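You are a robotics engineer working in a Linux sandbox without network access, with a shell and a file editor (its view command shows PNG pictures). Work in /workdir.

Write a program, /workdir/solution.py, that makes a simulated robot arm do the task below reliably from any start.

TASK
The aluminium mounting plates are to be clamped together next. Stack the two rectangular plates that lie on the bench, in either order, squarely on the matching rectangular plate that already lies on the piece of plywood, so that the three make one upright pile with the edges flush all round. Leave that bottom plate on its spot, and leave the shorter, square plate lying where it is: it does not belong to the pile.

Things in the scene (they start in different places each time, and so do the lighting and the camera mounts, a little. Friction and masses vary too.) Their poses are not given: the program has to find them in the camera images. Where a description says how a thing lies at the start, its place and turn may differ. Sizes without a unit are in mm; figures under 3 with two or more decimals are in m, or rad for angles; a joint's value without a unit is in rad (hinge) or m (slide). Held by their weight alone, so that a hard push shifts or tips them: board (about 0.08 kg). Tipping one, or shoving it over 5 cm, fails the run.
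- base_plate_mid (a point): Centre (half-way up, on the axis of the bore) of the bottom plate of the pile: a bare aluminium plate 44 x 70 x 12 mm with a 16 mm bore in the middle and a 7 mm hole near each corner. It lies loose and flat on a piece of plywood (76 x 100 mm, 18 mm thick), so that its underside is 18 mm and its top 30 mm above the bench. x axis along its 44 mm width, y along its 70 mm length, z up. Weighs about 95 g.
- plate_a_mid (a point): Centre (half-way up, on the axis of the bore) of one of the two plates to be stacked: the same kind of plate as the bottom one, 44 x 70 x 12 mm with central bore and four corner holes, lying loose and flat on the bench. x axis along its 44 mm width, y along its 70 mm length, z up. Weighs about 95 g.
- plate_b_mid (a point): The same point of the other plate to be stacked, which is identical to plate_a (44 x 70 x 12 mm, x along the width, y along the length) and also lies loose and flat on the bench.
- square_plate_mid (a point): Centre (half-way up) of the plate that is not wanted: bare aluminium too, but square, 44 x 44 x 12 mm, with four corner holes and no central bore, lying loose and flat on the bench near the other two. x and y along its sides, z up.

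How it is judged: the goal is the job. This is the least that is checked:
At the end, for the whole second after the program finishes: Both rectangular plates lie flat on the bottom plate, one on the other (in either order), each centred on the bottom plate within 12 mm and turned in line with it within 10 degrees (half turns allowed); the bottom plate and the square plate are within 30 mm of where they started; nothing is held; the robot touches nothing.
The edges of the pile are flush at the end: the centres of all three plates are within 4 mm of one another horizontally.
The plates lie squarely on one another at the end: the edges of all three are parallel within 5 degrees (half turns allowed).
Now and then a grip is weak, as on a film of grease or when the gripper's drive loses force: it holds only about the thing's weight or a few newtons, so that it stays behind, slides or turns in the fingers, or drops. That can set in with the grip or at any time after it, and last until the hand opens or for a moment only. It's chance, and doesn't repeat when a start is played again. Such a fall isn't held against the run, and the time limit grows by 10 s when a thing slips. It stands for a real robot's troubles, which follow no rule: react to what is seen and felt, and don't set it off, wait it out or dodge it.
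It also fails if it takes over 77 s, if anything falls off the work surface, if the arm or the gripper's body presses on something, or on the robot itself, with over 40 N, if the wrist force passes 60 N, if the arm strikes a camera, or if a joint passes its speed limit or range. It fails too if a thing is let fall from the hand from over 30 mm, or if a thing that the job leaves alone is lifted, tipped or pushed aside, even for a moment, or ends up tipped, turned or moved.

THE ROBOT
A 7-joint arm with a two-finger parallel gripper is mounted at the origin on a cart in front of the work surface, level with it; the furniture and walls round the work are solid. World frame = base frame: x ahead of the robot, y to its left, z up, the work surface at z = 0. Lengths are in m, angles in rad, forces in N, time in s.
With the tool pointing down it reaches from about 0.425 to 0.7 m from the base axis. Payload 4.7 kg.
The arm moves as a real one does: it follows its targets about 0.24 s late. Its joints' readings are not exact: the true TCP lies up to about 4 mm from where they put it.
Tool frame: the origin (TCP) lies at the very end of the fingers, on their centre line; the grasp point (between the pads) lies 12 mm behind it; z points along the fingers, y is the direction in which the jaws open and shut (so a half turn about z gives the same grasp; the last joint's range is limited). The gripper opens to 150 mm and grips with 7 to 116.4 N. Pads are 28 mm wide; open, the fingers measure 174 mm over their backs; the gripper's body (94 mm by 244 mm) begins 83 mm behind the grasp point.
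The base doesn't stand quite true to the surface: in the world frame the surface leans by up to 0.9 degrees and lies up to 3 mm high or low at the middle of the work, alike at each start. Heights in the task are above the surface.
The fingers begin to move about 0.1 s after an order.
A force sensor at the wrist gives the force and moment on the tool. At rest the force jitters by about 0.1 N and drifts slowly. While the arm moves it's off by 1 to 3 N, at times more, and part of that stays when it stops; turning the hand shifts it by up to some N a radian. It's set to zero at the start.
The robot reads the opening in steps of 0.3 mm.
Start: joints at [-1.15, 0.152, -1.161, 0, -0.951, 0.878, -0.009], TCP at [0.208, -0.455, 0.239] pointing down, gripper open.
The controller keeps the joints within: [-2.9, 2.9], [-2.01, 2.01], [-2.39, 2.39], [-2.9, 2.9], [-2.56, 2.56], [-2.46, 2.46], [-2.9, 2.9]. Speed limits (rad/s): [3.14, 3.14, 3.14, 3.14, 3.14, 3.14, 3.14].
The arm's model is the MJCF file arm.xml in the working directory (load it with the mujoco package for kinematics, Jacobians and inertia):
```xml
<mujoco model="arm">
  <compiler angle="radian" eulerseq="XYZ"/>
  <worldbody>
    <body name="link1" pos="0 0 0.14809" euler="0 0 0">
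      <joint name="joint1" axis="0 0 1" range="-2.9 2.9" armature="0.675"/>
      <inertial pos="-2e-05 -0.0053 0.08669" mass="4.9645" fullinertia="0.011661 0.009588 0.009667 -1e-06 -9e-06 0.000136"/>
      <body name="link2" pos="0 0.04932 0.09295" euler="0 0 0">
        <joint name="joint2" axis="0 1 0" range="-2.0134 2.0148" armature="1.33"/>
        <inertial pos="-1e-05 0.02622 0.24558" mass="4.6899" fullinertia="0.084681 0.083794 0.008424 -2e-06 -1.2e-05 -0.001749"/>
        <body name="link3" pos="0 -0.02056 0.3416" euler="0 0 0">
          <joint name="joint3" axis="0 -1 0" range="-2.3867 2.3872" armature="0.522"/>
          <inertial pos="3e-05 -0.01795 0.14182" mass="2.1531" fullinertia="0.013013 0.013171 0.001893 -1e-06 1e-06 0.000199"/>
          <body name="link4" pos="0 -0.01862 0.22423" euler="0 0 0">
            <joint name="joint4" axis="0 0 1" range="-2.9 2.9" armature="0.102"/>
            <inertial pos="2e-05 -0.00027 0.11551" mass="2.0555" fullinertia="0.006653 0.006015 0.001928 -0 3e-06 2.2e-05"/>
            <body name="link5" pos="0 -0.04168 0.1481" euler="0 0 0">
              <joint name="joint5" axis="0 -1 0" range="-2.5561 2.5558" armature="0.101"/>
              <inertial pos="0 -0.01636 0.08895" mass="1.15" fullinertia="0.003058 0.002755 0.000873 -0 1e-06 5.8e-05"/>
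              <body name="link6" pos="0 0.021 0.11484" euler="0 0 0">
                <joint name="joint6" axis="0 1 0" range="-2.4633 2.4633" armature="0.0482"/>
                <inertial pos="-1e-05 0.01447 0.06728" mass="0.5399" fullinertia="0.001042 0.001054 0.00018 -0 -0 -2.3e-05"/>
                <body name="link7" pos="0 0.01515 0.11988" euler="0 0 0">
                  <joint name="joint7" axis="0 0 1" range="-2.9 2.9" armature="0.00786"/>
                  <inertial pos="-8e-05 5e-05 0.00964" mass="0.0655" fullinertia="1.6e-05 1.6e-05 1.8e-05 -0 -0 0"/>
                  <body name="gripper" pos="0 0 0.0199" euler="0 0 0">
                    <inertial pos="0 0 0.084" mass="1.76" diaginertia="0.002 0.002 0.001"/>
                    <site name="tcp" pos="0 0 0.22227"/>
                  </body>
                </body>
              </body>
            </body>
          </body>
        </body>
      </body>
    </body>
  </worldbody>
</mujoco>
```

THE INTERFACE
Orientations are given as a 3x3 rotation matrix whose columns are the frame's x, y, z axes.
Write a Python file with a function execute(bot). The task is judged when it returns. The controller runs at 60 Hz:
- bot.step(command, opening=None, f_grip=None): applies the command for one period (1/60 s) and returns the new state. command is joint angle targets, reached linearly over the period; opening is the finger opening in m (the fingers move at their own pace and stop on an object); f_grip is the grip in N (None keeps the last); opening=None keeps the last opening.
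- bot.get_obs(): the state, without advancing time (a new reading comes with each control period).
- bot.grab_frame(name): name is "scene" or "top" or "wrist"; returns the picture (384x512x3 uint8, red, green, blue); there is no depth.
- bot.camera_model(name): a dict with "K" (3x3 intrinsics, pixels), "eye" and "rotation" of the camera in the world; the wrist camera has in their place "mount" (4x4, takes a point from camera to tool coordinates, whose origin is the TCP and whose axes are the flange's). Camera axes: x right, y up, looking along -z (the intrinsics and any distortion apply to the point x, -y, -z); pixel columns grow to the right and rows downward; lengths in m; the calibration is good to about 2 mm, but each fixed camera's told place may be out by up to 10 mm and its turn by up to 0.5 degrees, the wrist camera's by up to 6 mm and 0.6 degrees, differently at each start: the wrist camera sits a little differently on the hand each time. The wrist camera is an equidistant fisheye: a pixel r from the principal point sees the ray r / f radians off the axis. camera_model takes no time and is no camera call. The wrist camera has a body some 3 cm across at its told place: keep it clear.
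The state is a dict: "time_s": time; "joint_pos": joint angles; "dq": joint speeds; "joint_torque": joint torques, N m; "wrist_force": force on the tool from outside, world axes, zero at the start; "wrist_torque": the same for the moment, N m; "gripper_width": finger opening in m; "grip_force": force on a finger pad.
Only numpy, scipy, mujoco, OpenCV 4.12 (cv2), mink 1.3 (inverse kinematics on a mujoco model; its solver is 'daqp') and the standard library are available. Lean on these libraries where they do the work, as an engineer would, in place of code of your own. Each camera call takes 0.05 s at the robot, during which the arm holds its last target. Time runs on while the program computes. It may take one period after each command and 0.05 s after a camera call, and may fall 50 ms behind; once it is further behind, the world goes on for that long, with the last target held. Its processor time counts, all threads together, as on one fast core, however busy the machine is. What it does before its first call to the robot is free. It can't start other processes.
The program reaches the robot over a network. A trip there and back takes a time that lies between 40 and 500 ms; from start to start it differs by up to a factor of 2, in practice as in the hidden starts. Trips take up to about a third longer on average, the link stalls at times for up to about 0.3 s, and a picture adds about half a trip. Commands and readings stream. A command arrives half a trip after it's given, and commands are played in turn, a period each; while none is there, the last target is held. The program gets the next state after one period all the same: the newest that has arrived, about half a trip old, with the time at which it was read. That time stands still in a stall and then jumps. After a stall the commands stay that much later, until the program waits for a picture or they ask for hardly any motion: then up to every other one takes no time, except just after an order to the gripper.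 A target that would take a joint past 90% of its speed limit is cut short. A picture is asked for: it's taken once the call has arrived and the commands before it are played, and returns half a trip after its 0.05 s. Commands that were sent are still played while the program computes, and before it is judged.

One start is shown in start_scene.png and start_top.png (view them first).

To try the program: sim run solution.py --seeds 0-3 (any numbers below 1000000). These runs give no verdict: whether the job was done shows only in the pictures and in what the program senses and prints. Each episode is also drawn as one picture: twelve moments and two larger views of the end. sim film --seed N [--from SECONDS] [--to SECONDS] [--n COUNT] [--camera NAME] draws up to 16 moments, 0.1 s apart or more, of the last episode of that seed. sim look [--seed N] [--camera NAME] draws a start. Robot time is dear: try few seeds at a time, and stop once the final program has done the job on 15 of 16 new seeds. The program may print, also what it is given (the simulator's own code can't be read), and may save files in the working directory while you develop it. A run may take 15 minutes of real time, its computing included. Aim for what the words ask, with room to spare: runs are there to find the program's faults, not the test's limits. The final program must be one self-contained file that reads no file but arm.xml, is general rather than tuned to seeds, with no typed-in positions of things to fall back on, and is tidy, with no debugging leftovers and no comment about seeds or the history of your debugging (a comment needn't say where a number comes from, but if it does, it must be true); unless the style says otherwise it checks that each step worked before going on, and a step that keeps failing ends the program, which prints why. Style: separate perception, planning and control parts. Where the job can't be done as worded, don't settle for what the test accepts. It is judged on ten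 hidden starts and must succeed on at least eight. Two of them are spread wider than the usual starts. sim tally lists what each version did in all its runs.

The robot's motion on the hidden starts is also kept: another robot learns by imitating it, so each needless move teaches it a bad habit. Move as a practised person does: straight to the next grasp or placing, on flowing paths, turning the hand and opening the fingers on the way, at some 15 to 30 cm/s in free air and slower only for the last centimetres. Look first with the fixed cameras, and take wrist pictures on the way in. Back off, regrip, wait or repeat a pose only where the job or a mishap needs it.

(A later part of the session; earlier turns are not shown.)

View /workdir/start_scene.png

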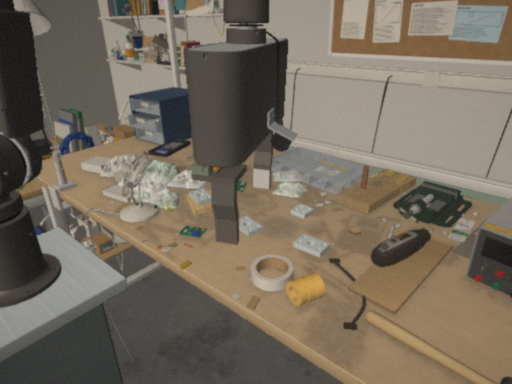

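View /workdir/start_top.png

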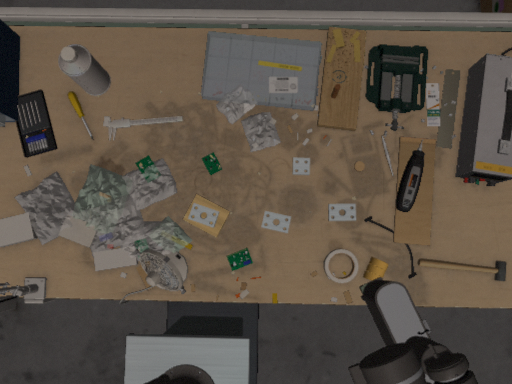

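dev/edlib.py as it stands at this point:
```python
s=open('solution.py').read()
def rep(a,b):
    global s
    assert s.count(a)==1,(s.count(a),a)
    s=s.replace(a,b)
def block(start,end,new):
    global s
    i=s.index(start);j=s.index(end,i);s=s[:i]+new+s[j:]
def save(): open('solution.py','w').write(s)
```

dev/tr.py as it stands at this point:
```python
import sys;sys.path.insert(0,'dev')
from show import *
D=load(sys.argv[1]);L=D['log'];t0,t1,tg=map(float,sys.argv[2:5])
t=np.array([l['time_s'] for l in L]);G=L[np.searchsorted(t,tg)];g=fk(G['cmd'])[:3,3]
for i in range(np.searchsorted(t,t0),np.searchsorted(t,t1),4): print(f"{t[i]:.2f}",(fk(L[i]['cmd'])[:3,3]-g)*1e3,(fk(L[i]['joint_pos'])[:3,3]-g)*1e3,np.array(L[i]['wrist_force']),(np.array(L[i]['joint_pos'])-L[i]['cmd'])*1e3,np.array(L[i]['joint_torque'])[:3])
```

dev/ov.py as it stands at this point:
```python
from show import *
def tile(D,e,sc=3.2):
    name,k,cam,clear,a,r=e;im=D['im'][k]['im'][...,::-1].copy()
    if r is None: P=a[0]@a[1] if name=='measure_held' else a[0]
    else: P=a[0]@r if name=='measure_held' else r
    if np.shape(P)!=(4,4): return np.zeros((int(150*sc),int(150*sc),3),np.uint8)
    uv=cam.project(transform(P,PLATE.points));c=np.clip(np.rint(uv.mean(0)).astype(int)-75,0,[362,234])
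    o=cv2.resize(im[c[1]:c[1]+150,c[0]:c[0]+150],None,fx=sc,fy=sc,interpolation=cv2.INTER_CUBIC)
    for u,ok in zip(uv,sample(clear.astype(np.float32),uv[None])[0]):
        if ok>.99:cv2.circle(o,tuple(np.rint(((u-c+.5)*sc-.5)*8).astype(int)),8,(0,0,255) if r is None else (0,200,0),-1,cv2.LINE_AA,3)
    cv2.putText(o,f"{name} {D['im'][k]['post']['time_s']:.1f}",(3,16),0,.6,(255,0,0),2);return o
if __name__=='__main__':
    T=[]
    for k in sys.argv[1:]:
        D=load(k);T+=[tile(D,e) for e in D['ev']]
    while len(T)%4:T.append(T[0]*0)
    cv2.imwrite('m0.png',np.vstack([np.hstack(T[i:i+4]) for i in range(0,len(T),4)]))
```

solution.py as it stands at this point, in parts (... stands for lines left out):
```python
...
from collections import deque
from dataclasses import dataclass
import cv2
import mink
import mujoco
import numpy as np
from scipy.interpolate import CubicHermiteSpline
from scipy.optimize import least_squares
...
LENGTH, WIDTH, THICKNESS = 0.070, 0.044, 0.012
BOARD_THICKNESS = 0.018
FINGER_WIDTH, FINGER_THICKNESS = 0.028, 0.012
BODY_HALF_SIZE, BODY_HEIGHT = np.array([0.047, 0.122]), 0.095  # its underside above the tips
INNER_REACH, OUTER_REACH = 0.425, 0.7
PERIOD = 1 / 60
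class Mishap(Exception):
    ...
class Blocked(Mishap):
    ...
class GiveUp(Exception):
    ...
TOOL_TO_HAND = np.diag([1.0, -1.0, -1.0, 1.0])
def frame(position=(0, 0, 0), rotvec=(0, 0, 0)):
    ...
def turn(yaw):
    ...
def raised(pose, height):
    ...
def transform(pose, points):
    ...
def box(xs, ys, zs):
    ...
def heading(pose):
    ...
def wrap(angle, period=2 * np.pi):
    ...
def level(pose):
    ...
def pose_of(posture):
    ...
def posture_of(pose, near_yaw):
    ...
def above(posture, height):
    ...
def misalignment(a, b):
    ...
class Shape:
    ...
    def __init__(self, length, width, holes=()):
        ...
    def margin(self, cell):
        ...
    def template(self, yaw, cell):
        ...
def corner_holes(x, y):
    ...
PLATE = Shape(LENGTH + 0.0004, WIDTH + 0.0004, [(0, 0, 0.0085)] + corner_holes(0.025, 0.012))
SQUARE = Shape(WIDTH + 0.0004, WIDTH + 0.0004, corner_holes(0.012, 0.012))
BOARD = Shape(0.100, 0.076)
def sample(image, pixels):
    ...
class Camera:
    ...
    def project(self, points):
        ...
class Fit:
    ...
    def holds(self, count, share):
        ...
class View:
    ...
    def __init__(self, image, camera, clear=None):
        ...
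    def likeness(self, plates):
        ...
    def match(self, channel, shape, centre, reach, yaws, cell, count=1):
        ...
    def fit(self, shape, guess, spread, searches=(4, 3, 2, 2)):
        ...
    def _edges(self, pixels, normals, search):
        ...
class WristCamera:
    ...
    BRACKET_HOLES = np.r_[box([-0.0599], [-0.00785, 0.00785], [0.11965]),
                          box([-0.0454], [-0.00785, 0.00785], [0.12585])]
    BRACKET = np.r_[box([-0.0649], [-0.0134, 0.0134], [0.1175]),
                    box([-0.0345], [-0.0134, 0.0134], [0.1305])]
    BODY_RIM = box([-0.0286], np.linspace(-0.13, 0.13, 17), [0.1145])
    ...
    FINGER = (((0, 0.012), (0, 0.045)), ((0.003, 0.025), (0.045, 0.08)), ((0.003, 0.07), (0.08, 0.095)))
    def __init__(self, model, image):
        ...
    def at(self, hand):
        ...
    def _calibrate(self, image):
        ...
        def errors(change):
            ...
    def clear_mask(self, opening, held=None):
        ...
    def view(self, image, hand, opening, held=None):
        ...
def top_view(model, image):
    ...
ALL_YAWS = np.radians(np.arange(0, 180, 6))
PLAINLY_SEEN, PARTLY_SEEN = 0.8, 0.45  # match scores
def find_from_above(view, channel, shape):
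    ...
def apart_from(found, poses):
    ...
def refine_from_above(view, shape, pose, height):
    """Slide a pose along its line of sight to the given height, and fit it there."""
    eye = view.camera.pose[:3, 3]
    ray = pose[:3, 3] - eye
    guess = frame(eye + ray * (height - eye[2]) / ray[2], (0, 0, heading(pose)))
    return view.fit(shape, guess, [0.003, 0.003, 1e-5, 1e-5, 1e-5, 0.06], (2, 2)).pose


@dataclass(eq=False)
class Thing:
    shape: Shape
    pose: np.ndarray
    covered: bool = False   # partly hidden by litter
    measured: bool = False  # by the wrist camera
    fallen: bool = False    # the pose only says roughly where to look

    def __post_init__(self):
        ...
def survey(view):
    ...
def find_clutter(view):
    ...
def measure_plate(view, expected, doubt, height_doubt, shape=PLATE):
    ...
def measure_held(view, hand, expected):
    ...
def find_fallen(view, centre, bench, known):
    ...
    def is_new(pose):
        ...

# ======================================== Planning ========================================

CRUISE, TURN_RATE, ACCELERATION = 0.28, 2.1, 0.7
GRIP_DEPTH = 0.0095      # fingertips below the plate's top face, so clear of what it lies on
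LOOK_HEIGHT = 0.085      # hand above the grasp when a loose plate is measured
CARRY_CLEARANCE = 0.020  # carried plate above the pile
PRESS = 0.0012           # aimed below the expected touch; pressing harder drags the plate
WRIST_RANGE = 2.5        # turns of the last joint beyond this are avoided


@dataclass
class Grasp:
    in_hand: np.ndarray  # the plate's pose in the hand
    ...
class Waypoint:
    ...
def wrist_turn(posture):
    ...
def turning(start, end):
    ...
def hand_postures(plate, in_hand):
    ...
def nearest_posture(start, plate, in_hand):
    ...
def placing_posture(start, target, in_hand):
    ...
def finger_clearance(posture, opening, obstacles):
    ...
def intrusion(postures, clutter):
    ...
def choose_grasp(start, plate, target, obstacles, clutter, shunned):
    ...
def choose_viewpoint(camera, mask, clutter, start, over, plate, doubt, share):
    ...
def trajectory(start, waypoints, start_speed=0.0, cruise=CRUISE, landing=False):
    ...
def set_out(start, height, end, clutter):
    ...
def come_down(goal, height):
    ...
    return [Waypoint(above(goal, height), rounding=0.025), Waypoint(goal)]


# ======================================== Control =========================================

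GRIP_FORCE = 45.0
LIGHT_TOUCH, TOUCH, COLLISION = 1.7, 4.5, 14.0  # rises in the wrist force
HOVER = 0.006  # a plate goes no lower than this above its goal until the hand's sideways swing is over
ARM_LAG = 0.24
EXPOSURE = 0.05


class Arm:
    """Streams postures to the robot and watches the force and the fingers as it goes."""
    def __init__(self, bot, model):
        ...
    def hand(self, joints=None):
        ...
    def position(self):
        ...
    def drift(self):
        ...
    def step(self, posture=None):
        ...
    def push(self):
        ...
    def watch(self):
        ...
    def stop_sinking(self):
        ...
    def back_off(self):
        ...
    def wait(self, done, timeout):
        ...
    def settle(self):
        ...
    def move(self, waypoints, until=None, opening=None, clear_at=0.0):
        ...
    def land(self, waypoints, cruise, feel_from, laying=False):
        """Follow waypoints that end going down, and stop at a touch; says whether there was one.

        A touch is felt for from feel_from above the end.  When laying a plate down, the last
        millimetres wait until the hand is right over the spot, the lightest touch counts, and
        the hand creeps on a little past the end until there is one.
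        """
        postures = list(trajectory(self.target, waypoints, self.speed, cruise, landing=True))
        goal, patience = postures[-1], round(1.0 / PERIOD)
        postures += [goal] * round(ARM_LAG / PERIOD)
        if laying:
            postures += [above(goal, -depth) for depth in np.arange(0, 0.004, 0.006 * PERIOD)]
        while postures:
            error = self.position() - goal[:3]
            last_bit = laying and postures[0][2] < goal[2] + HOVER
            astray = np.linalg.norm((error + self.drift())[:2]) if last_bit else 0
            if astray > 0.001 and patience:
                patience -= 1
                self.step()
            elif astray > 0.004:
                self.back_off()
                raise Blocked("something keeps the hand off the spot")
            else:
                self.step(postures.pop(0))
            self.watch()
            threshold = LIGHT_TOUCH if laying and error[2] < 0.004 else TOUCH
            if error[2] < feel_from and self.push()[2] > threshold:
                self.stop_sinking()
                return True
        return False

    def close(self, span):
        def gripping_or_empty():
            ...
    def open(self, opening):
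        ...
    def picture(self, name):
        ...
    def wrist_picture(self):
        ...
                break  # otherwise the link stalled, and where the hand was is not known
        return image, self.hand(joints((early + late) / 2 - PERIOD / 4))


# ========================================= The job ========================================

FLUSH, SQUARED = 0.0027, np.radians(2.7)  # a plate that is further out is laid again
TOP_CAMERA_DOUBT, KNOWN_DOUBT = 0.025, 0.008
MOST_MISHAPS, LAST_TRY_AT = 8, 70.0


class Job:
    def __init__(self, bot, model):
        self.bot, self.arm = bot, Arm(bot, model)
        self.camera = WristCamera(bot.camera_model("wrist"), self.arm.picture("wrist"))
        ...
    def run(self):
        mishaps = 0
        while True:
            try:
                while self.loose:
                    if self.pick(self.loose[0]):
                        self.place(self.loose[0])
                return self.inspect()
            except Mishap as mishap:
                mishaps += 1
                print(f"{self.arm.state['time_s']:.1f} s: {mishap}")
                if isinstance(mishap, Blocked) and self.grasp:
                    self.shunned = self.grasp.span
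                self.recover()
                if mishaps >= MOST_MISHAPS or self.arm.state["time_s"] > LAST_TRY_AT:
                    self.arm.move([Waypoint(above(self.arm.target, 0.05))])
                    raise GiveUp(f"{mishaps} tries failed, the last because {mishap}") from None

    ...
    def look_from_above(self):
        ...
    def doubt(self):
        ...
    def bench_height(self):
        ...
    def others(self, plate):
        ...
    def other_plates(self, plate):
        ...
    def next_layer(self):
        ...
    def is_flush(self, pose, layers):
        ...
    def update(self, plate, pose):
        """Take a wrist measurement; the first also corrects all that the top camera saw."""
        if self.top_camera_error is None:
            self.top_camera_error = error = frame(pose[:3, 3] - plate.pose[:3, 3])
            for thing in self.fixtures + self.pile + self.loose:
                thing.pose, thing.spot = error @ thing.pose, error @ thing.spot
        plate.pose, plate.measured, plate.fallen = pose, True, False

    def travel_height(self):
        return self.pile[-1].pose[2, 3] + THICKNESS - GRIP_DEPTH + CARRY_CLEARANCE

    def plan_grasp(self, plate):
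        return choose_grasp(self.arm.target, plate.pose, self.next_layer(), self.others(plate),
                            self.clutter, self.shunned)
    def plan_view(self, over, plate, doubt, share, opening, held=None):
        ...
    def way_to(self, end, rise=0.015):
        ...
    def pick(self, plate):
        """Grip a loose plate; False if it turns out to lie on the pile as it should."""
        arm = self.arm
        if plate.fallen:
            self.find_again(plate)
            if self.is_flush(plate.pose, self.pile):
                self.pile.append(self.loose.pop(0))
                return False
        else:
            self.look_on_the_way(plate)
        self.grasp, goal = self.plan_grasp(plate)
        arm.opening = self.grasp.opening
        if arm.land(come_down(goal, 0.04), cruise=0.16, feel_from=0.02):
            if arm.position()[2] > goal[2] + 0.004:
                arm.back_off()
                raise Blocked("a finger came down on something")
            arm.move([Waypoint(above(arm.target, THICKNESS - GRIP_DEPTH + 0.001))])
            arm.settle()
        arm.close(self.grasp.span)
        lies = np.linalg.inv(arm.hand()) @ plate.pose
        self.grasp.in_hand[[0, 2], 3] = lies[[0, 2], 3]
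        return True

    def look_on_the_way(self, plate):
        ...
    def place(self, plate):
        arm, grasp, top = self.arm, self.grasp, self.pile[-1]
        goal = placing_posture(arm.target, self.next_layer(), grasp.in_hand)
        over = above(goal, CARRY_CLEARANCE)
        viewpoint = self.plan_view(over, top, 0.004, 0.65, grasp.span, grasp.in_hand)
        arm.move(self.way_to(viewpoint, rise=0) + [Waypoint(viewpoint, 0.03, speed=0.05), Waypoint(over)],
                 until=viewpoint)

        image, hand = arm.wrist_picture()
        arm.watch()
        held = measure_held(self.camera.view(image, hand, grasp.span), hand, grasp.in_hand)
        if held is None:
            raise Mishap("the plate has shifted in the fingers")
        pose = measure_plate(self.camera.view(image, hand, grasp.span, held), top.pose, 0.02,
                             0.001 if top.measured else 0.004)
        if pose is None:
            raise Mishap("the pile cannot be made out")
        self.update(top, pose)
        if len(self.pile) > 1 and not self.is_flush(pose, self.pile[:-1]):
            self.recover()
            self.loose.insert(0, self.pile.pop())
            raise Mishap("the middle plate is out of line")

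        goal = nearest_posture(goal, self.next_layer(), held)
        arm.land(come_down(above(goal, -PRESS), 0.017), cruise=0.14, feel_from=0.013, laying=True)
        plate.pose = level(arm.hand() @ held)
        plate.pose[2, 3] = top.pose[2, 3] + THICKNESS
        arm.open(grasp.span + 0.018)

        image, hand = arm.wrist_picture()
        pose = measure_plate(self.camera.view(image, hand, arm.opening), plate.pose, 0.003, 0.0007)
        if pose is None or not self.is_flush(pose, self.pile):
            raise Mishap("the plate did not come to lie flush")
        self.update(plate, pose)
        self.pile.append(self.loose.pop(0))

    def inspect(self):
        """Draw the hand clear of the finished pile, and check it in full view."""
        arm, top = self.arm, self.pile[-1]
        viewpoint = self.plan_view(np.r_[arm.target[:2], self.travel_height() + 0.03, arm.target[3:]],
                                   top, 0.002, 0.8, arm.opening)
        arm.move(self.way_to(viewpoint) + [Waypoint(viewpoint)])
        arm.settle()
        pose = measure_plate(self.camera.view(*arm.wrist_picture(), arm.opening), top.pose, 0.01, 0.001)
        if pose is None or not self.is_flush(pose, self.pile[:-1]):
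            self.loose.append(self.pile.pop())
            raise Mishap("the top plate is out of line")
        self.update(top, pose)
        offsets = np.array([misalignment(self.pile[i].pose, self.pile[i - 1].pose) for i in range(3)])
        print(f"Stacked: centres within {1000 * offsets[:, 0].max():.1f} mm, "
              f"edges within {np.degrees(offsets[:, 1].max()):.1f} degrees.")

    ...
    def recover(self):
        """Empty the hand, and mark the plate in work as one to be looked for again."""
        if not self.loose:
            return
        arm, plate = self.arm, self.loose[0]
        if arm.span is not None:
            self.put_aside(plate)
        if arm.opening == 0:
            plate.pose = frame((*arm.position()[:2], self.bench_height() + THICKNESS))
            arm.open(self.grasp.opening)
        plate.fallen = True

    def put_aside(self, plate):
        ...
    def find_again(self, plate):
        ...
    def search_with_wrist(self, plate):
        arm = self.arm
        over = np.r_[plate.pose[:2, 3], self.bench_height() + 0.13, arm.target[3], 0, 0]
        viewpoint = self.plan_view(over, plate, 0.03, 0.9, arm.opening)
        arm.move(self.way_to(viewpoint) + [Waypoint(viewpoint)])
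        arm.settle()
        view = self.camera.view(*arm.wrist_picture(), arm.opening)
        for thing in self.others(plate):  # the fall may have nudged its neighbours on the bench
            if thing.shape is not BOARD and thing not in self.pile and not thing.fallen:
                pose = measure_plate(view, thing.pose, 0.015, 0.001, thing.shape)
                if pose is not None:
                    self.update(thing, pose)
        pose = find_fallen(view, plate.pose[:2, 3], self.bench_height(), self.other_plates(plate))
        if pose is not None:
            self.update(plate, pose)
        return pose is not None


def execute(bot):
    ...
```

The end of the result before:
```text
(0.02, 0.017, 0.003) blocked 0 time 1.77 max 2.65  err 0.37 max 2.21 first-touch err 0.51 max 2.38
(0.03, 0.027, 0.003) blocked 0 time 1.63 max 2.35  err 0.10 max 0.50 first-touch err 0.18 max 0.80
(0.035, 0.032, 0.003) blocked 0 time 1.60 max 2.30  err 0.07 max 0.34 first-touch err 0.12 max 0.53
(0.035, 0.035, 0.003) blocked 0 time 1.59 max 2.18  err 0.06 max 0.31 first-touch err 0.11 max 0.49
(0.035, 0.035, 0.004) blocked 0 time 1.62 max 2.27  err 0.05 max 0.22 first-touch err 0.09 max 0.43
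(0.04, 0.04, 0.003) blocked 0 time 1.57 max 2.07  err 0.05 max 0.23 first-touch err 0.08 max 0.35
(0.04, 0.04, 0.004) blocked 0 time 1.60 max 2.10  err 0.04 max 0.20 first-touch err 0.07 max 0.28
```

```bash
cd /workdir && cp solution.py dev/v_hover6.py && cat > dev/ed12.py <<'EOF'
import edlib
from edlib import *
rep('''    covered: bool = False   # partly hidden by litter
    measured: bool = False  # by the wrist camera
    fallen: bool = False    # the pose only says roughly where to look
''','''    covered: bool = False    # partly hidden by litter
    measured: bool = False   # by the wrist camera
    disturbed: bool = False  # it may have moved since, so the pose only says where to look
''')
edlib.s=edlib.s.replace('plate.fallen','plate.disturbed').replace('thing.fallen','thing.disturbed')
rep('''PRESS = 0.0012 ''','''DESCENT = 0.035          # long enough for the joints to settle before the plate touches the pile
PRESS = 0.0012 ''')
rep("HOVER = 0.006  #","HOVER = 0.004  #")
rep("round(1.0 / PERIOD)","round(2.0 / PERIOD)")
rep("over = above(goal, CARRY_CLEARANCE)","over = above(goal, DESCENT)")
rep("come_down(above(goal, -PRESS), 0.017)","come_down(above(goal, -PRESS), DESCENT)")
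block('''        pose = measure_plate(self.camera.view(image, hand, grasp.span, held), top.pose, 0.02,''','''        goal = nearest_posture(goal, self.next_layer(), held)''',
'''        self.sight_pile(self.camera.view(image, hand, grasp.span, held))
        if len(self.pile) > 1 and not self.is_flush(top.pose, self.pile[:-1]):
            self.recover()
            self.loose.insert(0, self.pile.pop())
            raise Mishap("the middle plate is out of line")

''')
rep('''    def travel_height(self):''','''    def sight_pile(self, view):
        """Measure the pile's top plate in passing, which is less exact than from rest."""
        top = self.pile[-1]
        pose = measure_plate(view, top.pose, 0.02, 0.001 if top.measured else 0.004)
        if pose is None:
            raise Mishap("the pile cannot be made out")
        shift, angle = misalignment(pose, top.pose)
        if top.measured and not top.disturbed and shift < PASSING_ERROR and angle < SQUARED:
            # Nothing has moved.  The difference is partly noise, partly due to the hand's new heading.
            for layer in self.pile:
                layer.pose = frame((pose - top.pose)[:3, 3] / 2) @ layer.pose
        else:
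            self.update(top, pose)

    def travel_height(self):''')
rep('''TOP_CAMERA_DOUBT, KNOWN_DOUBT = 0.025, 0.008
''','''TOP_CAMERA_DOUBT, KNOWN_DOUBT, PASSING_ERROR = 0.025, 0.008, 0.004
''')
rep('''                        self.place(self.loose[0])
                return self.inspect()
''','''                        self.place(self.loose[0])
                        if not self.loose:
                            self.inspect()
                return self.report()
''')
rep('''        self.update(top, pose)
        offsets = np.array(''','''        self.update(top, pose)

    def report(self):
        offsets = np.array(''')
rep('''        arm, plate = self.arm, self.loose[0]
        if arm.span''','''        arm, plate, top = self.arm, self.loose[0], self.pile[-1]
        top.disturbed |= misalignment(arm.hand(), top.pose)[0] < 2 * LENGTH
        if arm.span''')
rep('''"""Empty the hand, and mark the plate in work as one to be looked for again."""''','''"""Empty the hand, and mark the plate in work, and the pile if it is near, as disturbed."""''')
save()
EOF
PYTHONPATH=dev python dev/ed12.py && python -m py_compile solution.py && sed -n '/^class Job/,/def find_again/p' solution.py; awk 'length>110{print FNR": "length}' solution.py
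```

```text
class Job:
    def __init__(self, bot, model):
        self.bot, self.arm = bot, Arm(bot, model)
        self.camera = WristCamera(bot.camera_model("wrist"), self.arm.picture("wrist"))
        view = self.look_from_above()
        bottom, loose, self.fixtures = survey(view)
        self.clutter = find_clutter(view)
        self.pile = [bottom]
        # A covered plate comes last, when the top camera's error is known; else the shorter way wins.
        start = self.arm.hand()
        self.loose = sorted(loose, key=lambda plate: (
            plate.covered, misalignment(plate.pose, start)[0] - misalignment(plate.pose, bottom.pose)[0]))
        self.top_camera_error = None
        self.grasp = None
        self.shunned = None  # span of the last grasp that was blocked

    def run(self):
        mishaps = 0
        while True:
            try:
                while self.loose:
                    if self.pick(self.loose[0]):
                        self.place(self.loose[0])
                        if not self.loose:
                            self.inspect()
                return self.report()
            except Mishap as mishap:
                mishaps += 1
                print(f"{self.arm.state['time_s']:.1f} s: {mishap}")
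                if isinstance(mishap, Blocked) and self.grasp:
                    self.shunned = self.grasp.span
                self.recover()
                if mishaps >= MOST_MISHAPS or self.arm.state["time_s"] > LAST_TRY_AT:
                    self.arm.move([Waypoint(above(self.arm.target, 0.05))])
                    raise GiveUp(f"{mishaps} tries failed, the last because {mishap}") from None

    # ---- what is where

    def look_from_above(self):
        return top_view(self.bot.camera_model("top"), self.arm.picture("top"))

    def doubt(self):
        return TOP_CAMERA_DOUBT if self.top_camera_error is None else KNOWN_DOUBT

    def bench_height(self):
        return self.pile[0].pose[2, 3] - BOARD_THICKNESS - THICKNESS

    def others(self, plate):
        return [thing for thing in self.fixtures + self.pile + self.loose if thing is not plate]

    def other_plates(self, plate):
        return [thing.pose for thing in self.others(plate) if thing.shape is not BOARD]

    def next_layer(self):
        """Where the next plate belongs: on the pile, in line with the bottom plate."""
        bottom, top = self.pile[0].pose, self.pile[-1].pose
        return raised(bottom, top[2, 3] - bottom[2, 3] + THICKNESS)

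    def is_flush(self, pose, layers):
        offsets = [misalignment(pose, layer.pose) for layer in layers]
        return (all(shift < FLUSH and angle < SQUARED for shift, angle in offsets)
                and abs(pose[2, 3] - layers[-1].pose[2, 3] - THICKNESS) < THICKNESS / 2)

    def update(self, plate, pose):
        """Take a wrist measurement; the first also corrects all that the top camera saw."""
        if self.top_camera_error is None:
            self.top_camera_error = error = frame(pose[:3, 3] - plate.pose[:3, 3])
            for thing in self.fixtures + self.pile + self.loose:
                thing.pose, thing.spot = error @ thing.pose, error @ thing.spot
        plate.pose, plate.measured, plate.disturbed = pose, True, False

    def sight_pile(self, view):
        """Measure the pile's top plate in passing, which is less exact than from rest."""
        top = self.pile[-1]
        pose = measure_plate(view, top.pose, 0.02, 0.001 if top.measured else 0.004)
        if pose is None:
            raise Mishap("the pile cannot be made out")
        shift, angle = misalignment(pose, top.pose)
        if top.measured and not top.disturbed and shift < PASSING_ERROR and angle < SQUARED:
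            # Nothing has moved.  The difference is partly noise, partly due to the hand's new heading.
            for layer in self.pile:
                layer.pose = frame((pose - top.pose)[:3, 3] / 2) @ layer.pose
        else:
            self.update(top, pose)

    def travel_height(self):
        return self.pile[-1].pose[2, 3] + THICKNESS - GRIP_DEPTH + CARRY_CLEARANCE

    def plan_grasp(self, plate):
        return choose_grasp(self.arm.target, plate.pose, self.next_layer(), self.others(plate),
                            self.clutter, self.shunned)

    def plan_view(self, over, plate, doubt, share, opening, held=None):
        mask = self.camera.clear_mask(opening, held)
        return choose_viewpoint(self.camera, mask, self.clutter, self.arm.target, over, plate.pose,
                                doubt, share)

    def way_to(self, end, rise=0.015):
        return set_out(self.arm.target, self.travel_height() + rise, end, self.clutter)

    # ---- steps

    def pick(self, plate):
        """Grip a loose plate; False if it turns out to lie on the pile as it should."""
        arm = self.arm
        if plate.disturbed:
            self.find_again(plate)
            if self.is_flush(plate.pose, self.pile):
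                self.pile.append(self.loose.pop(0))
                return False
        else:
            self.look_on_the_way(plate)
        self.grasp, goal = self.plan_grasp(plate)
        arm.opening = self.grasp.opening
        if arm.land(come_down(goal, 0.04), cruise=0.16, feel_from=0.02):
            if arm.position()[2] > goal[2] + 0.004:
                arm.back_off()
                raise Blocked("a finger came down on something")
            arm.move([Waypoint(above(arm.target, THICKNESS - GRIP_DEPTH + 0.001))])
            arm.settle()
        arm.close(self.grasp.span)
        lies = np.linalg.inv(arm.hand()) @ plate.pose
        self.grasp.in_hand[[0, 2], 3] = lies[[0, 2], 3]
        return True

    def look_on_the_way(self, plate):
        arm, doubt = self.arm, self.doubt()
        grasp, goal = self.plan_grasp(plate)
        viewpoint = self.plan_view(above(goal, LOOK_HEIGHT), plate, doubt / 2, 0.45, grasp.opening)
        way = self.way_to(viewpoint) + [Waypoint(viewpoint, 0.04, speed=0.12), Waypoint(above(goal, 0.04))]
        arm.move(way, until=viewpoint, opening=grasp.opening, clear_at=self.pile[-1].pose[2, 3] + 0.005)
        view = self.camera.view(*arm.wrist_picture(), grasp.opening)
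        pose = measure_plate(view, plate.pose, doubt, 0.005 if self.top_camera_error is None else 0.002)
        if pose is not None:
            self.update(plate, pose)
        elif not plate.covered or self.top_camera_error is None:
            raise Mishap("the plate is not where it was expected")

    def place(self, plate):
        arm, grasp, top = self.arm, self.grasp, self.pile[-1]
        goal = placing_posture(arm.target, self.next_layer(), grasp.in_hand)
        over = above(goal, DESCENT)
        viewpoint = self.plan_view(over, top, 0.004, 0.65, grasp.span, grasp.in_hand)
        arm.move(self.way_to(viewpoint, rise=0) + [Waypoint(viewpoint, 0.03, speed=0.05), Waypoint(over)],
                 until=viewpoint)

        image, hand = arm.wrist_picture()
        arm.watch()
        held = measure_held(self.camera.view(image, hand, grasp.span), hand, grasp.in_hand)
        if held is None:
            raise Mishap("the plate has shifted in the fingers")
        self.sight_pile(self.camera.view(image, hand, grasp.span, held))
        if len(self.pile) > 1 and not self.is_flush(top.pose, self.pile[:-1]):
            self.recover()
            self.loose.insert(0, self.pile.pop())
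            raise Mishap("the middle plate is out of line")

        goal = nearest_posture(goal, self.next_layer(), held)
        arm.land(come_down(above(goal, -PRESS), DESCENT), cruise=0.14, feel_from=0.013, laying=True)
        plate.pose = level(arm.hand() @ held)
        plate.pose[2, 3] = top.pose[2, 3] + THICKNESS
        arm.open(grasp.span + 0.018)

        image, hand = arm.wrist_picture()
        pose = measure_plate(self.camera.view(image, hand, arm.opening), plate.pose, 0.003, 0.0007)
        if pose is None or not self.is_flush(pose, self.pile):
            raise Mishap("the plate did not come to lie flush")
        self.update(plate, pose)
        self.pile.append(self.loose.pop(0))

    def inspect(self):
        """Draw the hand clear of the finished pile, and check it in full view."""
        arm, top = self.arm, self.pile[-1]
        viewpoint = self.plan_view(np.r_[arm.target[:2], self.travel_height() + 0.03, arm.target[3:]],
                                   top, 0.002, 0.8, arm.opening)
        arm.move(self.way_to(viewpoint) + [Waypoint(viewpoint)])
        arm.settle()
        pose = measure_plate(self.camera.view(*arm.wrist_picture(), arm.opening), top.pose, 0.01, 0.001)
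        if pose is None or not self.is_flush(pose, self.pile[:-1]):
            self.loose.append(self.pile.pop())
            raise Mishap("the top plate is out of line")
        self.update(top, pose)

    def report(self):
        offsets = np.array([misalignment(self.pile[i].pose, self.pile[i - 1].pose) for i in range(3)])
        print(f"Stacked: centres within {1000 * offsets[:, 0].max():.1f} mm, "
              f"edges within {np.degrees(offsets[:, 1].max()):.1f} degrees.")

    # ---- mishaps

    def recover(self):
        """Empty the hand, and mark the plate in work, and the pile if it is near, as disturbed."""
        if not self.loose:
            return
        arm, plate, top = self.arm, self.loose[0], self.pile[-1]
        top.disturbed |= misalignment(arm.hand(), top.pose)[0] < 2 * LENGTH
        if arm.span is not None:
            self.put_aside(plate)
        if arm.opening == 0:
            plate.pose = frame((*arm.position()[:2], self.bench_height() + THICKNESS))
            arm.open(self.grasp.opening)
        plate.disturbed = True

    def put_aside(self, plate):
        """Lower the held plate, however it hangs, onto the spot where it first lay."""
        arm = self.arm
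        goal = nearest_posture(arm.target, plate.spot, self.grasp.in_hand)
        over = above(goal, self.travel_height() + 0.015 - goal[2])
        try:
            arm.move(self.way_to(over) + [Waypoint(over)])
            arm.land([Waypoint(goal)], cruise=0.04, feel_from=0.04, laying=True)
        except Blocked as mishap:
            raise GiveUp(f"the plate cannot be put aside: {mishap}") from None
        except Mishap as mishap:
            print(f"{arm.state['time_s']:.1f} s: {mishap}")

    def find_again(self, plate):
```

```bash
cd /workdir && cat > dev/ed13.py <<'EOF'
from edlib import *
rep('''            for layer in self.pile:
                layer.pose = frame((pose - top.pose)[:3, 3] / 2) @ layer.pose
''','''            halfway = frame((pose[:3, 3] - top.pose[:3, 3]) / 2)
            for layer in self.pile:
                layer.pose = halfway @ layer.pose
''')
save()
EOF
PYTHONPATH=dev python dev/ed13.py
cat > dev/force.py <<'EOF'

_pg=Job.plan_grasp
def _pg2(s,p):
    s.shunned=WIDTH if len(s.pile)==1 else None
    return _pg(s,p)
Job.plan_grasp=_pg2
EOF
cat solution.py dev/force.py dev/tail.py > devrun.py; sim run devrun.py --seeds 2001; cat solution.py dev/tail.py > devrun.py; sim run devrun.py --seeds 2002
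```

```text
seed 2001: ran (23.59 s, 0.33 s of it while the program computed)
  peaks (forces smoothed over 0.04 s; joint_speed as a share of its limit): {'wrist_N': 6.86, 'joint_speed': 0.51}
  printed:
       mount [-82.3  25.2 202.9] [ -78.8  -22.2 -202.4] [297.3 256.3 189.5]
       2.9 measure_plate [ 502.3 -325.4   17.9] d=[-0.4 -8.7  5.9] -0.6 185 186
       4.1 land False [1.1 0.4 2.9]
       6.5 measure_held [-5.4 -0.7  8.8] d=[-0.6 -0.7 -0.3] -0.0 77 79
       6.5 measure_plate [567.3  25.5  34.1] d=[ 1.2  0.6 -1.8] -0.4 186 186
       8.3 land True [ 0.3 -0.   0.6]
       8.7 measure_plate [568.1  25.8  46.2] d=[0.5 0.4 0.1] -0.3 84 94
       10.8 measure_plate [ 506.1 -224.5   17.2] d=[ 1.8  0.2 -0.7] -0.4 186 186
       12.1 land False [-0.4 -0.8  2.1]
       14.8 measure_held [-0.5 -0.9  7.9] d=[-1.  -0.9 -1.3] -0.1 59 59
       14.8 measure_plate [570.1  24.9  45.4] d=[ 2.  -0.9 -0.8] 0.1 101 102
       17.0 land True [ 0.1 -0.2 -0.1]
       17.4 measure_plate [569.3  24.5  57.3] d=[ 0.8 -0.4 -0.5] 0.3 84 84
       18.9 measure_plate [568.8  24.8  57.3] d=[-0.4  0.3 -0. ] -0.1 156 156
    Stacked: centres within 0.8 mm, edges within 0.5 degrees.
       done at 18.8583
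       TOPCHECK [0.7 0.1] 0.4 square [np.float64(0.06641213660917152)]
       id 8596
seed 2001 drawn, picture: /workdir/pics/film_40_2001.png
1 run
seed 2002: ran (22.02 s, 0.32 s of it while the program computed)
  peaks (forces smoothed over 0.04 s; joint_speed as a share of its limit): {'wrist_N': 7.16, 'joint_speed': 0.24}
  printed:
       mount [-75.6  22.9 203.6] [ -78.8  -22.2 -202.4] [297.3 256.3 189.5]
       2.2 measure_plate [ 459.2 -235.5   16.6] d=[ -0.4 -10.3   4.6] -0.8 120 120
       3.6 land False [-2.  -3.2  2.4]
       5.5 measure_held [ 1.2 -0.5  9.4] d=[ 1.1 -0.5  0.3] 0.1 62 72
       5.5 measure_plate [526.5 -45.1  34.7] d=[1.  0.3 0.2] -1.0 114 114
       8.0 land True [ 0.2 -0.  -0.1]
       8.3 measure_plate [527.8 -45.1  46.6] d=[ 1.1  0.  -0.1] 0.6 68 81
       9.7 measure_plate [ 596.7 -286.6   16.3] d=[-1.4  2.1 -0.3] -0.9 186 186
       11.1 land False [ 0.3 -0.   3.3]
       13.2 measure_held [-1.6 -0.7  8.9] d=[-1.4 -0.7 -0. ] 0.1 63 71
       13.2 measure_plate [528.8 -45.9  46.8] d=[ 1.  -0.8  0.2] -0.4 126 127
       15.7 land True [0.2 0.2 0.5]
       16.0 measure_plate [528.1 -45.6  58.8] d=[ 0.9 -0.3  0.1] -0.2 85 89
       17.5 measure_plate [527.5 -44.8  58. ] d=[-0.6  0.8 -0.7] -0.2 161 161
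    Stacked: centres within 1.3 mm, edges within 0.9 degrees.
       done at 17.525
       TOPCHECK [ 2.5 -0.8] -0.4 square [np.float64(0.044360851322676816)]
       id 8604
seed 2002 drawn, picture: /workdir/pics/film_41_2002.png
1 run
```

```bash
cd /workdir && python dev/tr.py 8604 5.9 8.1 7.95 | cut -c1-130; echo; python dev/tr.py 8596 15.3 17.1 16.95| cut -c1-130; python dev/ov.py 8604
```

View /workdir/m0.png

```text
5.90 [-22.1 -42.5  36.7] [-41.9 -73.6  36.1] [ 0.6 -0.7  1.3] [-69.1 -28.9 -33.9   0.9  -8.5  -8.4 -71.6] [  4.5 -19.8  36.1]
5.97 [-17.8 -34.3  36.6] [-38.3 -67.   36.2] [ 0.7 -2.2  1.9] [-71.6 -31.1 -35.8   0.7 -10.4  -9.8 -75.6] [  5.1 -19.6  35.2]
6.03 [-13.5 -26.   36.5] [-34.  -59.5  36.3] [ 1.1 -1.6  1.1] [-72.3 -32.7 -37.3   0.8 -11.  -10.7 -77.7] [  4.5 -19.9  35.4]
6.10 [ -9.2 -17.7  36.1] [-29.  -51.8  36.4] [ 0.6 -1.3  1.6] [-72.3 -34.3 -38.2   0.8 -10.8 -11.5 -78.6] [  4.5 -20.3  35.2]
6.17 [-5.1 -9.8 33.5] [-24.1 -43.9  36.4] [ 0.6 -0.9  1.3] [-71.2 -37.  -35.5   0.8 -12.4  -8.6 -78. ] [  4.3 -20.4  35.1]
6.23 [-2.1 -3.9 27.9] [-19.5 -35.8  36.4] [ 0.9 -0.8  2.3] [-65.8 -39.7 -25.9   0.8 -15.9  -0.4 -72.5] [  4.2 -20.6  35.1]
6.30 [-0.6 -1.2 21.7] [-14.8 -27.7  35.9] [ 0.9 -0.6  3. ] [-54.3 -39.2 -11.7   0.8 -18.8   9.5 -60.1] [  3.9 -20.3  34.5]
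6.37 [-0.1 -0.2 16.3] [-10.3 -19.9  34.4] [ 1.3 -0.2  2.7] [-40.2 -35.6   1.6   0.8 -19.7  17.1 -45.1] [  3.7 -20.4  33.8]
6.43 [-0. -0. 12.] [ -7.  -12.6  31.3] [ 1.5 -0.5  2.3] [-25.9 -30.1  10.7   0.8 -19.   22.2 -31.1] [  3.6 -21.2  33.9]
6.50 [ 0.  -0.   8.5] [-5.2 -5.7 26.9] [ 0.8 -0.2  1.9] [-12.4 -24.3  15.5   0.8 -17.7  25.1 -20.2] [  3.5 -22.6  31.3]
6.57 [ 0.  -0.   5.8] [-3.2  0.6 23.1] [0.1 0.9 1.4] [ -0.2 -19.2  19.1   1.  -16.1  26.1 -12.6] [  1.5 -23.1  24.3]
6.63 [ 0.  -0.   5.2] [ 0.6  1.6 20.5] [1.3 0.5 1. ] [  2.4 -13.9  20.2   0.8 -11.9  20.   -8.8] [  3.9 -22.8  15.3]
6.70 [ 0.  -0.   5.2] [ 3.6 -0.  17.8] [ 1.4 -1.   2.1] [-0.  -9.7 18.6  0.8 -7.7 12.2 -5.4] [  3.6 -21.5  14. ]
6.77 [ 0.  -0.   5.2] [ 4.5 -1.3 13.9] [ 1.6 -0.6  0.7] [-2.2 -5.9 13.8  0.8 -5.   4.  -3.3] [  3.1 -23.6  15.4]
6.83 [ 0.  -0.   5.2] [ 3.2 -2.1 10.8] [ 1.2 -0.4  1.2] [-4.  -3.4  9.4  0.8 -3.4  1.9 -2. ] [  3.9 -23.5  15.6]
6.90 [ 0.  -0.   5.2] [ 1.2 -2.7  8.8] [ 1.1 -0.8  1.7] [-5.6 -2.   6.3  0.8 -2.2  3.6 -1.2] [  4.3 -23.2  15.5]
6.97 [ 0.  -0.   5.2] [-0.7 -3.2  7.5] [ 0.2 -0.5  1.9] [-6.8 -1.2  4.1  0.8 -1.6  5.7 -0.7] [  4.3 -22.9  15.3]
7.03 [ 0.  -0.   5.2] [-0.7 -3.6  6.6] [ 0.7 -1.9  1.5] [-6.7 -0.7  2.6 -0.2 -1.   3.9 -0.5] [  5.4 -23.2  15.5]
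7.10 [ 0.  -0.   5.2] [-0.1 -2.6  6.3] [ 1.  -0.3  2.2] [-4.8 -0.5  1.9 -0.1 -0.3  2.4 -0.3] [  3.7 -22.6  15. ]
7.17 [ 0.  -0.   4.7] [-0.1 -1.9  6. ] [ 0.9 -0.4  1.9] [-3.4 -0.9  2.  -0.2 -0.5  2.5 -0.2] [  4.2 -22.7  15. ]
7.23 [ 0.  -0.   2.7] [-0.1 -1.2  5.7] [ 0.8 -0.2  1.8] [-2.2 -2.5  4.1 -0.2 -2.2  4.7 -0.1] [  3.9 -22.7  15.1]
7.30 [ 0.  -0.   1.6] [-0.1 -0.7  5.5] [ 0.9 -0.3  2. ] [-1.3 -3.4  5.3 -0.2 -3.   5.8 -0.1] [  3.9 -22.4  14.9]
7.37 [ 0.  -0.   1.1] [ 0.1 -0.4  5. ] [ 0.7 -0.3  2.1] [-0.6 -3.4  5.3 -0.2 -2.9  5.4 -0.1] [  3.9 -22.2  14.8]
7.43 [ 0.  -0.   1.1] [ 0.1 -0.2  4. ] [ 0.6 -0.5  2. ] [-0.3 -2.6  3.9 -0.2 -2.3  4.1 -0. ] [  4.  -22.6  15. ]
7.50 [ 0.  -0.   1.1] [-0.1 -0.1  3. ] [ 0.7 -0.7  2. ] [-0.  -1.7  2.5 -0.2 -1.6  2.9 -0. ] [  4.1 -22.9  15.2]
7.57 [ 0.  -0.   1.1] [-0.1 -0.   2.2] [ 0.7 -0.6  1.9] [ 0.1 -1.   1.5 -0.2 -1.1  1.9 -0. ] [  4.  -22.9  15.2]
7.63 [ 0.  -0.   0.9] [-0.1  0.   1.8] [ 0.5 -0.6  2. ] [ 0.1 -0.8  1.2 -0.2 -0.8  1.5 -0. ] [  4.1 -22.9  15.1]
7.70 [ 0.  -0.   0.5] [-0.1  0.   1.5] [ 0.7 -0.5  1.8] [ 0.2 -0.9  1.4 -0.2 -0.9  1.5 -0. ] [  4.1 -22.8  15. ]
7.77 [ 0.  -0.   0.1] [-0.   0.   1.4] [ 0.6 -0.5  1.7] [ 0.1 -1.1  1.7 -0.2 -1.   1.8 -0. ] [  4.  -22.7  15. ]
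7.83 [ 0.  -0.  -0.3] [ 0.  -0.   1.1] [ 0.7 -0.5  1.9] [ 0.1 -1.3  1.9 -0.2 -1.2  2.  -0. ] [  3.9 -22.7  14.9]
7.90 [ 0.  -0.  -0.7] [ 0.1 -0.   1. ] [ 0.5 -0.7  3. ] [ 0.1 -1.6  2.3 -0.2 -1.3  2.4 -0. ] [  3.9 -22.1  14.5]
7.97 [ 0. -0. -0.] [ 0.2 -0.   1. ] [ 0.2 -0.4  5.1] [ 0.1 -0.9  1.3 -0.1 -0.5  1.1 -0.3] [  3.8 -21.4  14. ]
8.03 [ 0. -0. -0.] [ 0.5 -0.   0.9] [ 0.4 -0.5  7. ] [ 0.2 -0.8  1.2 -0.1 -0.1  0.8 -2.7] [  3.8 -20.6  13.5]

15.31 [-10.9 -21.9  36.8] [-28.3 -59.6  36.9] [ 0.5 -4.4  1.6] [-70.1 -43.7 -52.3   0.3 -11.6 -20.1 -61.9] [  3.9 -22.9  35.8]
15.38 [ -6.8 -13.6  35.6] [-24.5 -49.7  36.8] [-0.1 -3.5  1.2] [-66.2 -46.6 -53.3   0.3 -13.  -19.4 -62.7] [  3.7 -22.9  35.8]
15.44 [-3.2 -6.4 31.4] [-20.3 -40.   36.8] [0.8 0.6 1.5] [-61.7 -49.6 -47.6   1.2 -15.9 -13.6 -61.1] [  3.8 -23.3  35.7]
15.51 [-1.1 -2.2 25.3] [-16.2 -31.3  36.8] [ 1.3 -1.6  2. ] [-52.4 -49.1 -33.2   0.7 -18.7  -2.7 -53.8] [  3.8 -23.3  35.3]
15.57 [-0.3 -0.6 19.4] [-12.  -22.8  36.1] [0.4 0.  2.2] [-40.  -44.5 -15.7   0.9 -19.8   8.3 -42.5] [  3.7 -23.1  34.6]
15.64 [-0.  -0.1 14.6] [ -8.  -14.9  34. ] [ 0.4 -1.1  2.7] [-26.7 -37.3  -0.7   0.8 -19.1  16.  -30.7] [  3.6 -23.7  34.1]
15.71 [-0.  -0.  10.8] [-5.4 -7.5 30.3] [ 1.1 -0.3  2.5] [-13.7 -29.6   9.1   0.9 -17.3  20.5 -20.5] [  3.4 -24.8  34.5]
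15.78 [-0.  -0.   7.7] [-4.2 -3.2 25.6] [0.7 0.7 1.4] [ -6.3 -22.8  14.    1.1 -15.3  23.  -13. ] [  1.9 -25.6  33.4]
15.84 [-0.  -0.   5.8] [-3.5 -2.1 21.6] [ 0.4 -1.5  0.9] [ -4.1 -16.7  16.4   0.8 -13.1  24.3  -7.9] [  4.2 -27.1  27.3]
15.91 [-0.  -0.   4.8] [-0.8 -0.8 18.9] [-0.2 -0.4  1.8] [ -2.  -12.2  18.    0.9 -10.3  20.4  -4.7] [  3.7 -26.4  19.3]
15.97 [-0.  -0.   4.8] [ 2.4  0.  16.9] [ 0.7 -0.2  2.4] [-0.8 -8.3 17.9  0.9 -6.6 13.9 -2.7] [  3.4 -25.7  14.6]
16.04 [-0.  -0.   4.8] [ 3.9  0.1 14.1] [ 1.2 -0.5  2.2] [-0.7 -5.6 14.7  0.8 -4.1  7.2 -1.6] [  4.1 -25.5  14.9]
16.11 [-0.  -0.   4.8] [ 3.1  0.1 10.9] [ 0.8 -0.6  1.3] [-0.7 -3.3 10.3  0.9 -2.8  3.9 -0.9] [  4.  -26.7  15.8]
16.18 [-0.  -0.   3.8] [1.3 0.  8.7] [ 0.8 -1.   1.1] [-0.7 -2.6  8.3  0.9 -2.6  5.9 -0.5] [  4.1 -26.4  15.8]
16.24 [-0.  -0.   3.8] [0.2 0.  7.3] [ 0.3 -0.9  1.7] [-0.6 -1.9  5.9  0.9 -2.2  5.8 -0.2] [  4.  -26.2  15.8]
16.31 [-0. -0.  3.] [0.5 0.1 6.4] [ 0.3 -0.8  1.9] [-0.6 -2.1  5.5  0.9 -1.9  5.1 -0.1] [  4.1 -25.8  15.4]
16.38 [-0.  -0.   2.1] [0.5 0.1 5.7] [ 0.7 -0.7  2. ] [-0.5 -2.4  5.4  0.9 -2.   5.  -0.1] [  4.  -25.8  15.3]
16.44 [ 0.  -0.   1.8] [0.2 0.2 4.9] [ 0.7 -0.7  1.9] [-0.4 -2.2  4.6  0.9 -1.9  4.5 -0. ] [  4.  -25.7  15.3]
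16.51 [ 0.  -0.   1.8] [ 0.2 -0.1  4.2] [ 0.9 -0.7  1.7] [-0.2 -1.7  3.5  0.1 -1.4  3.4 -0. ] [  3.9 -25.7  15.3]
16.57 [ 0.  -0.   1.8] [ 0.1 -0.2  3.4] [ 0.9 -1.1  2.1] [-0.3 -1.1  2.3 -0.2 -1.   2.3 -0. ] [  4.2 -26.   15.4]
16.64 [ 0.  -0.   1.8] [-0.  -0.2  2.8] [ 0.6 -0.8  2.1] [-0.2 -0.7  1.4 -0.2 -0.7  1.6 -0. ] [  4.4 -26.1  15.4]
16.71 [-0.  -0.   1.5] [-0.  -0.2  2.4] [ 0.6 -0.9  1.9] [-0.2 -0.7  1.3 -0.2 -0.6  1.4 -0. ] [  4.5 -25.9  15.3]
16.77 [-0.  -0.   1.1] [ 0.  -0.2  2.2] [ 0.6 -0.9  2.1] [-0.2 -0.8  1.5 -0.2 -0.7  1.6 -0. ] [  4.6 -25.9  15.3]
16.84 [-0.  -0.   0.7] [ 0.1 -0.2  2. ] [ 0.6 -1.1  2.1] [-0.3 -1.   1.8 -0.2 -0.9  1.9 -0. ] [  4.6 -25.7  15.3]
16.91 [-0.  -0.   0.3] [ 0.1 -0.2  1.8] [ 0.6 -0.9  2.5] [-0.2 -1.2  2.1 -0.2 -1.   2.1 -0. ] [  4.8 -25.7  15.3]
16.98 [ 0.   0.  -0.1] [ 0.1 -0.2  1.7] [ 0.3 -1.   3.6] [-0.2 -1.5  2.5 -0.2 -1.2  2.6 -0. ] [  4.9 -24.9  14.9]
17.04 [0.  0.  0.7] [ 0.1 -0.2  1.6] [ 0.1 -1.   5.1] [-0.2 -0.8  1.2 -0.2 -0.4  1.2 -0.1] [  5.  -24.5  14.4]
```

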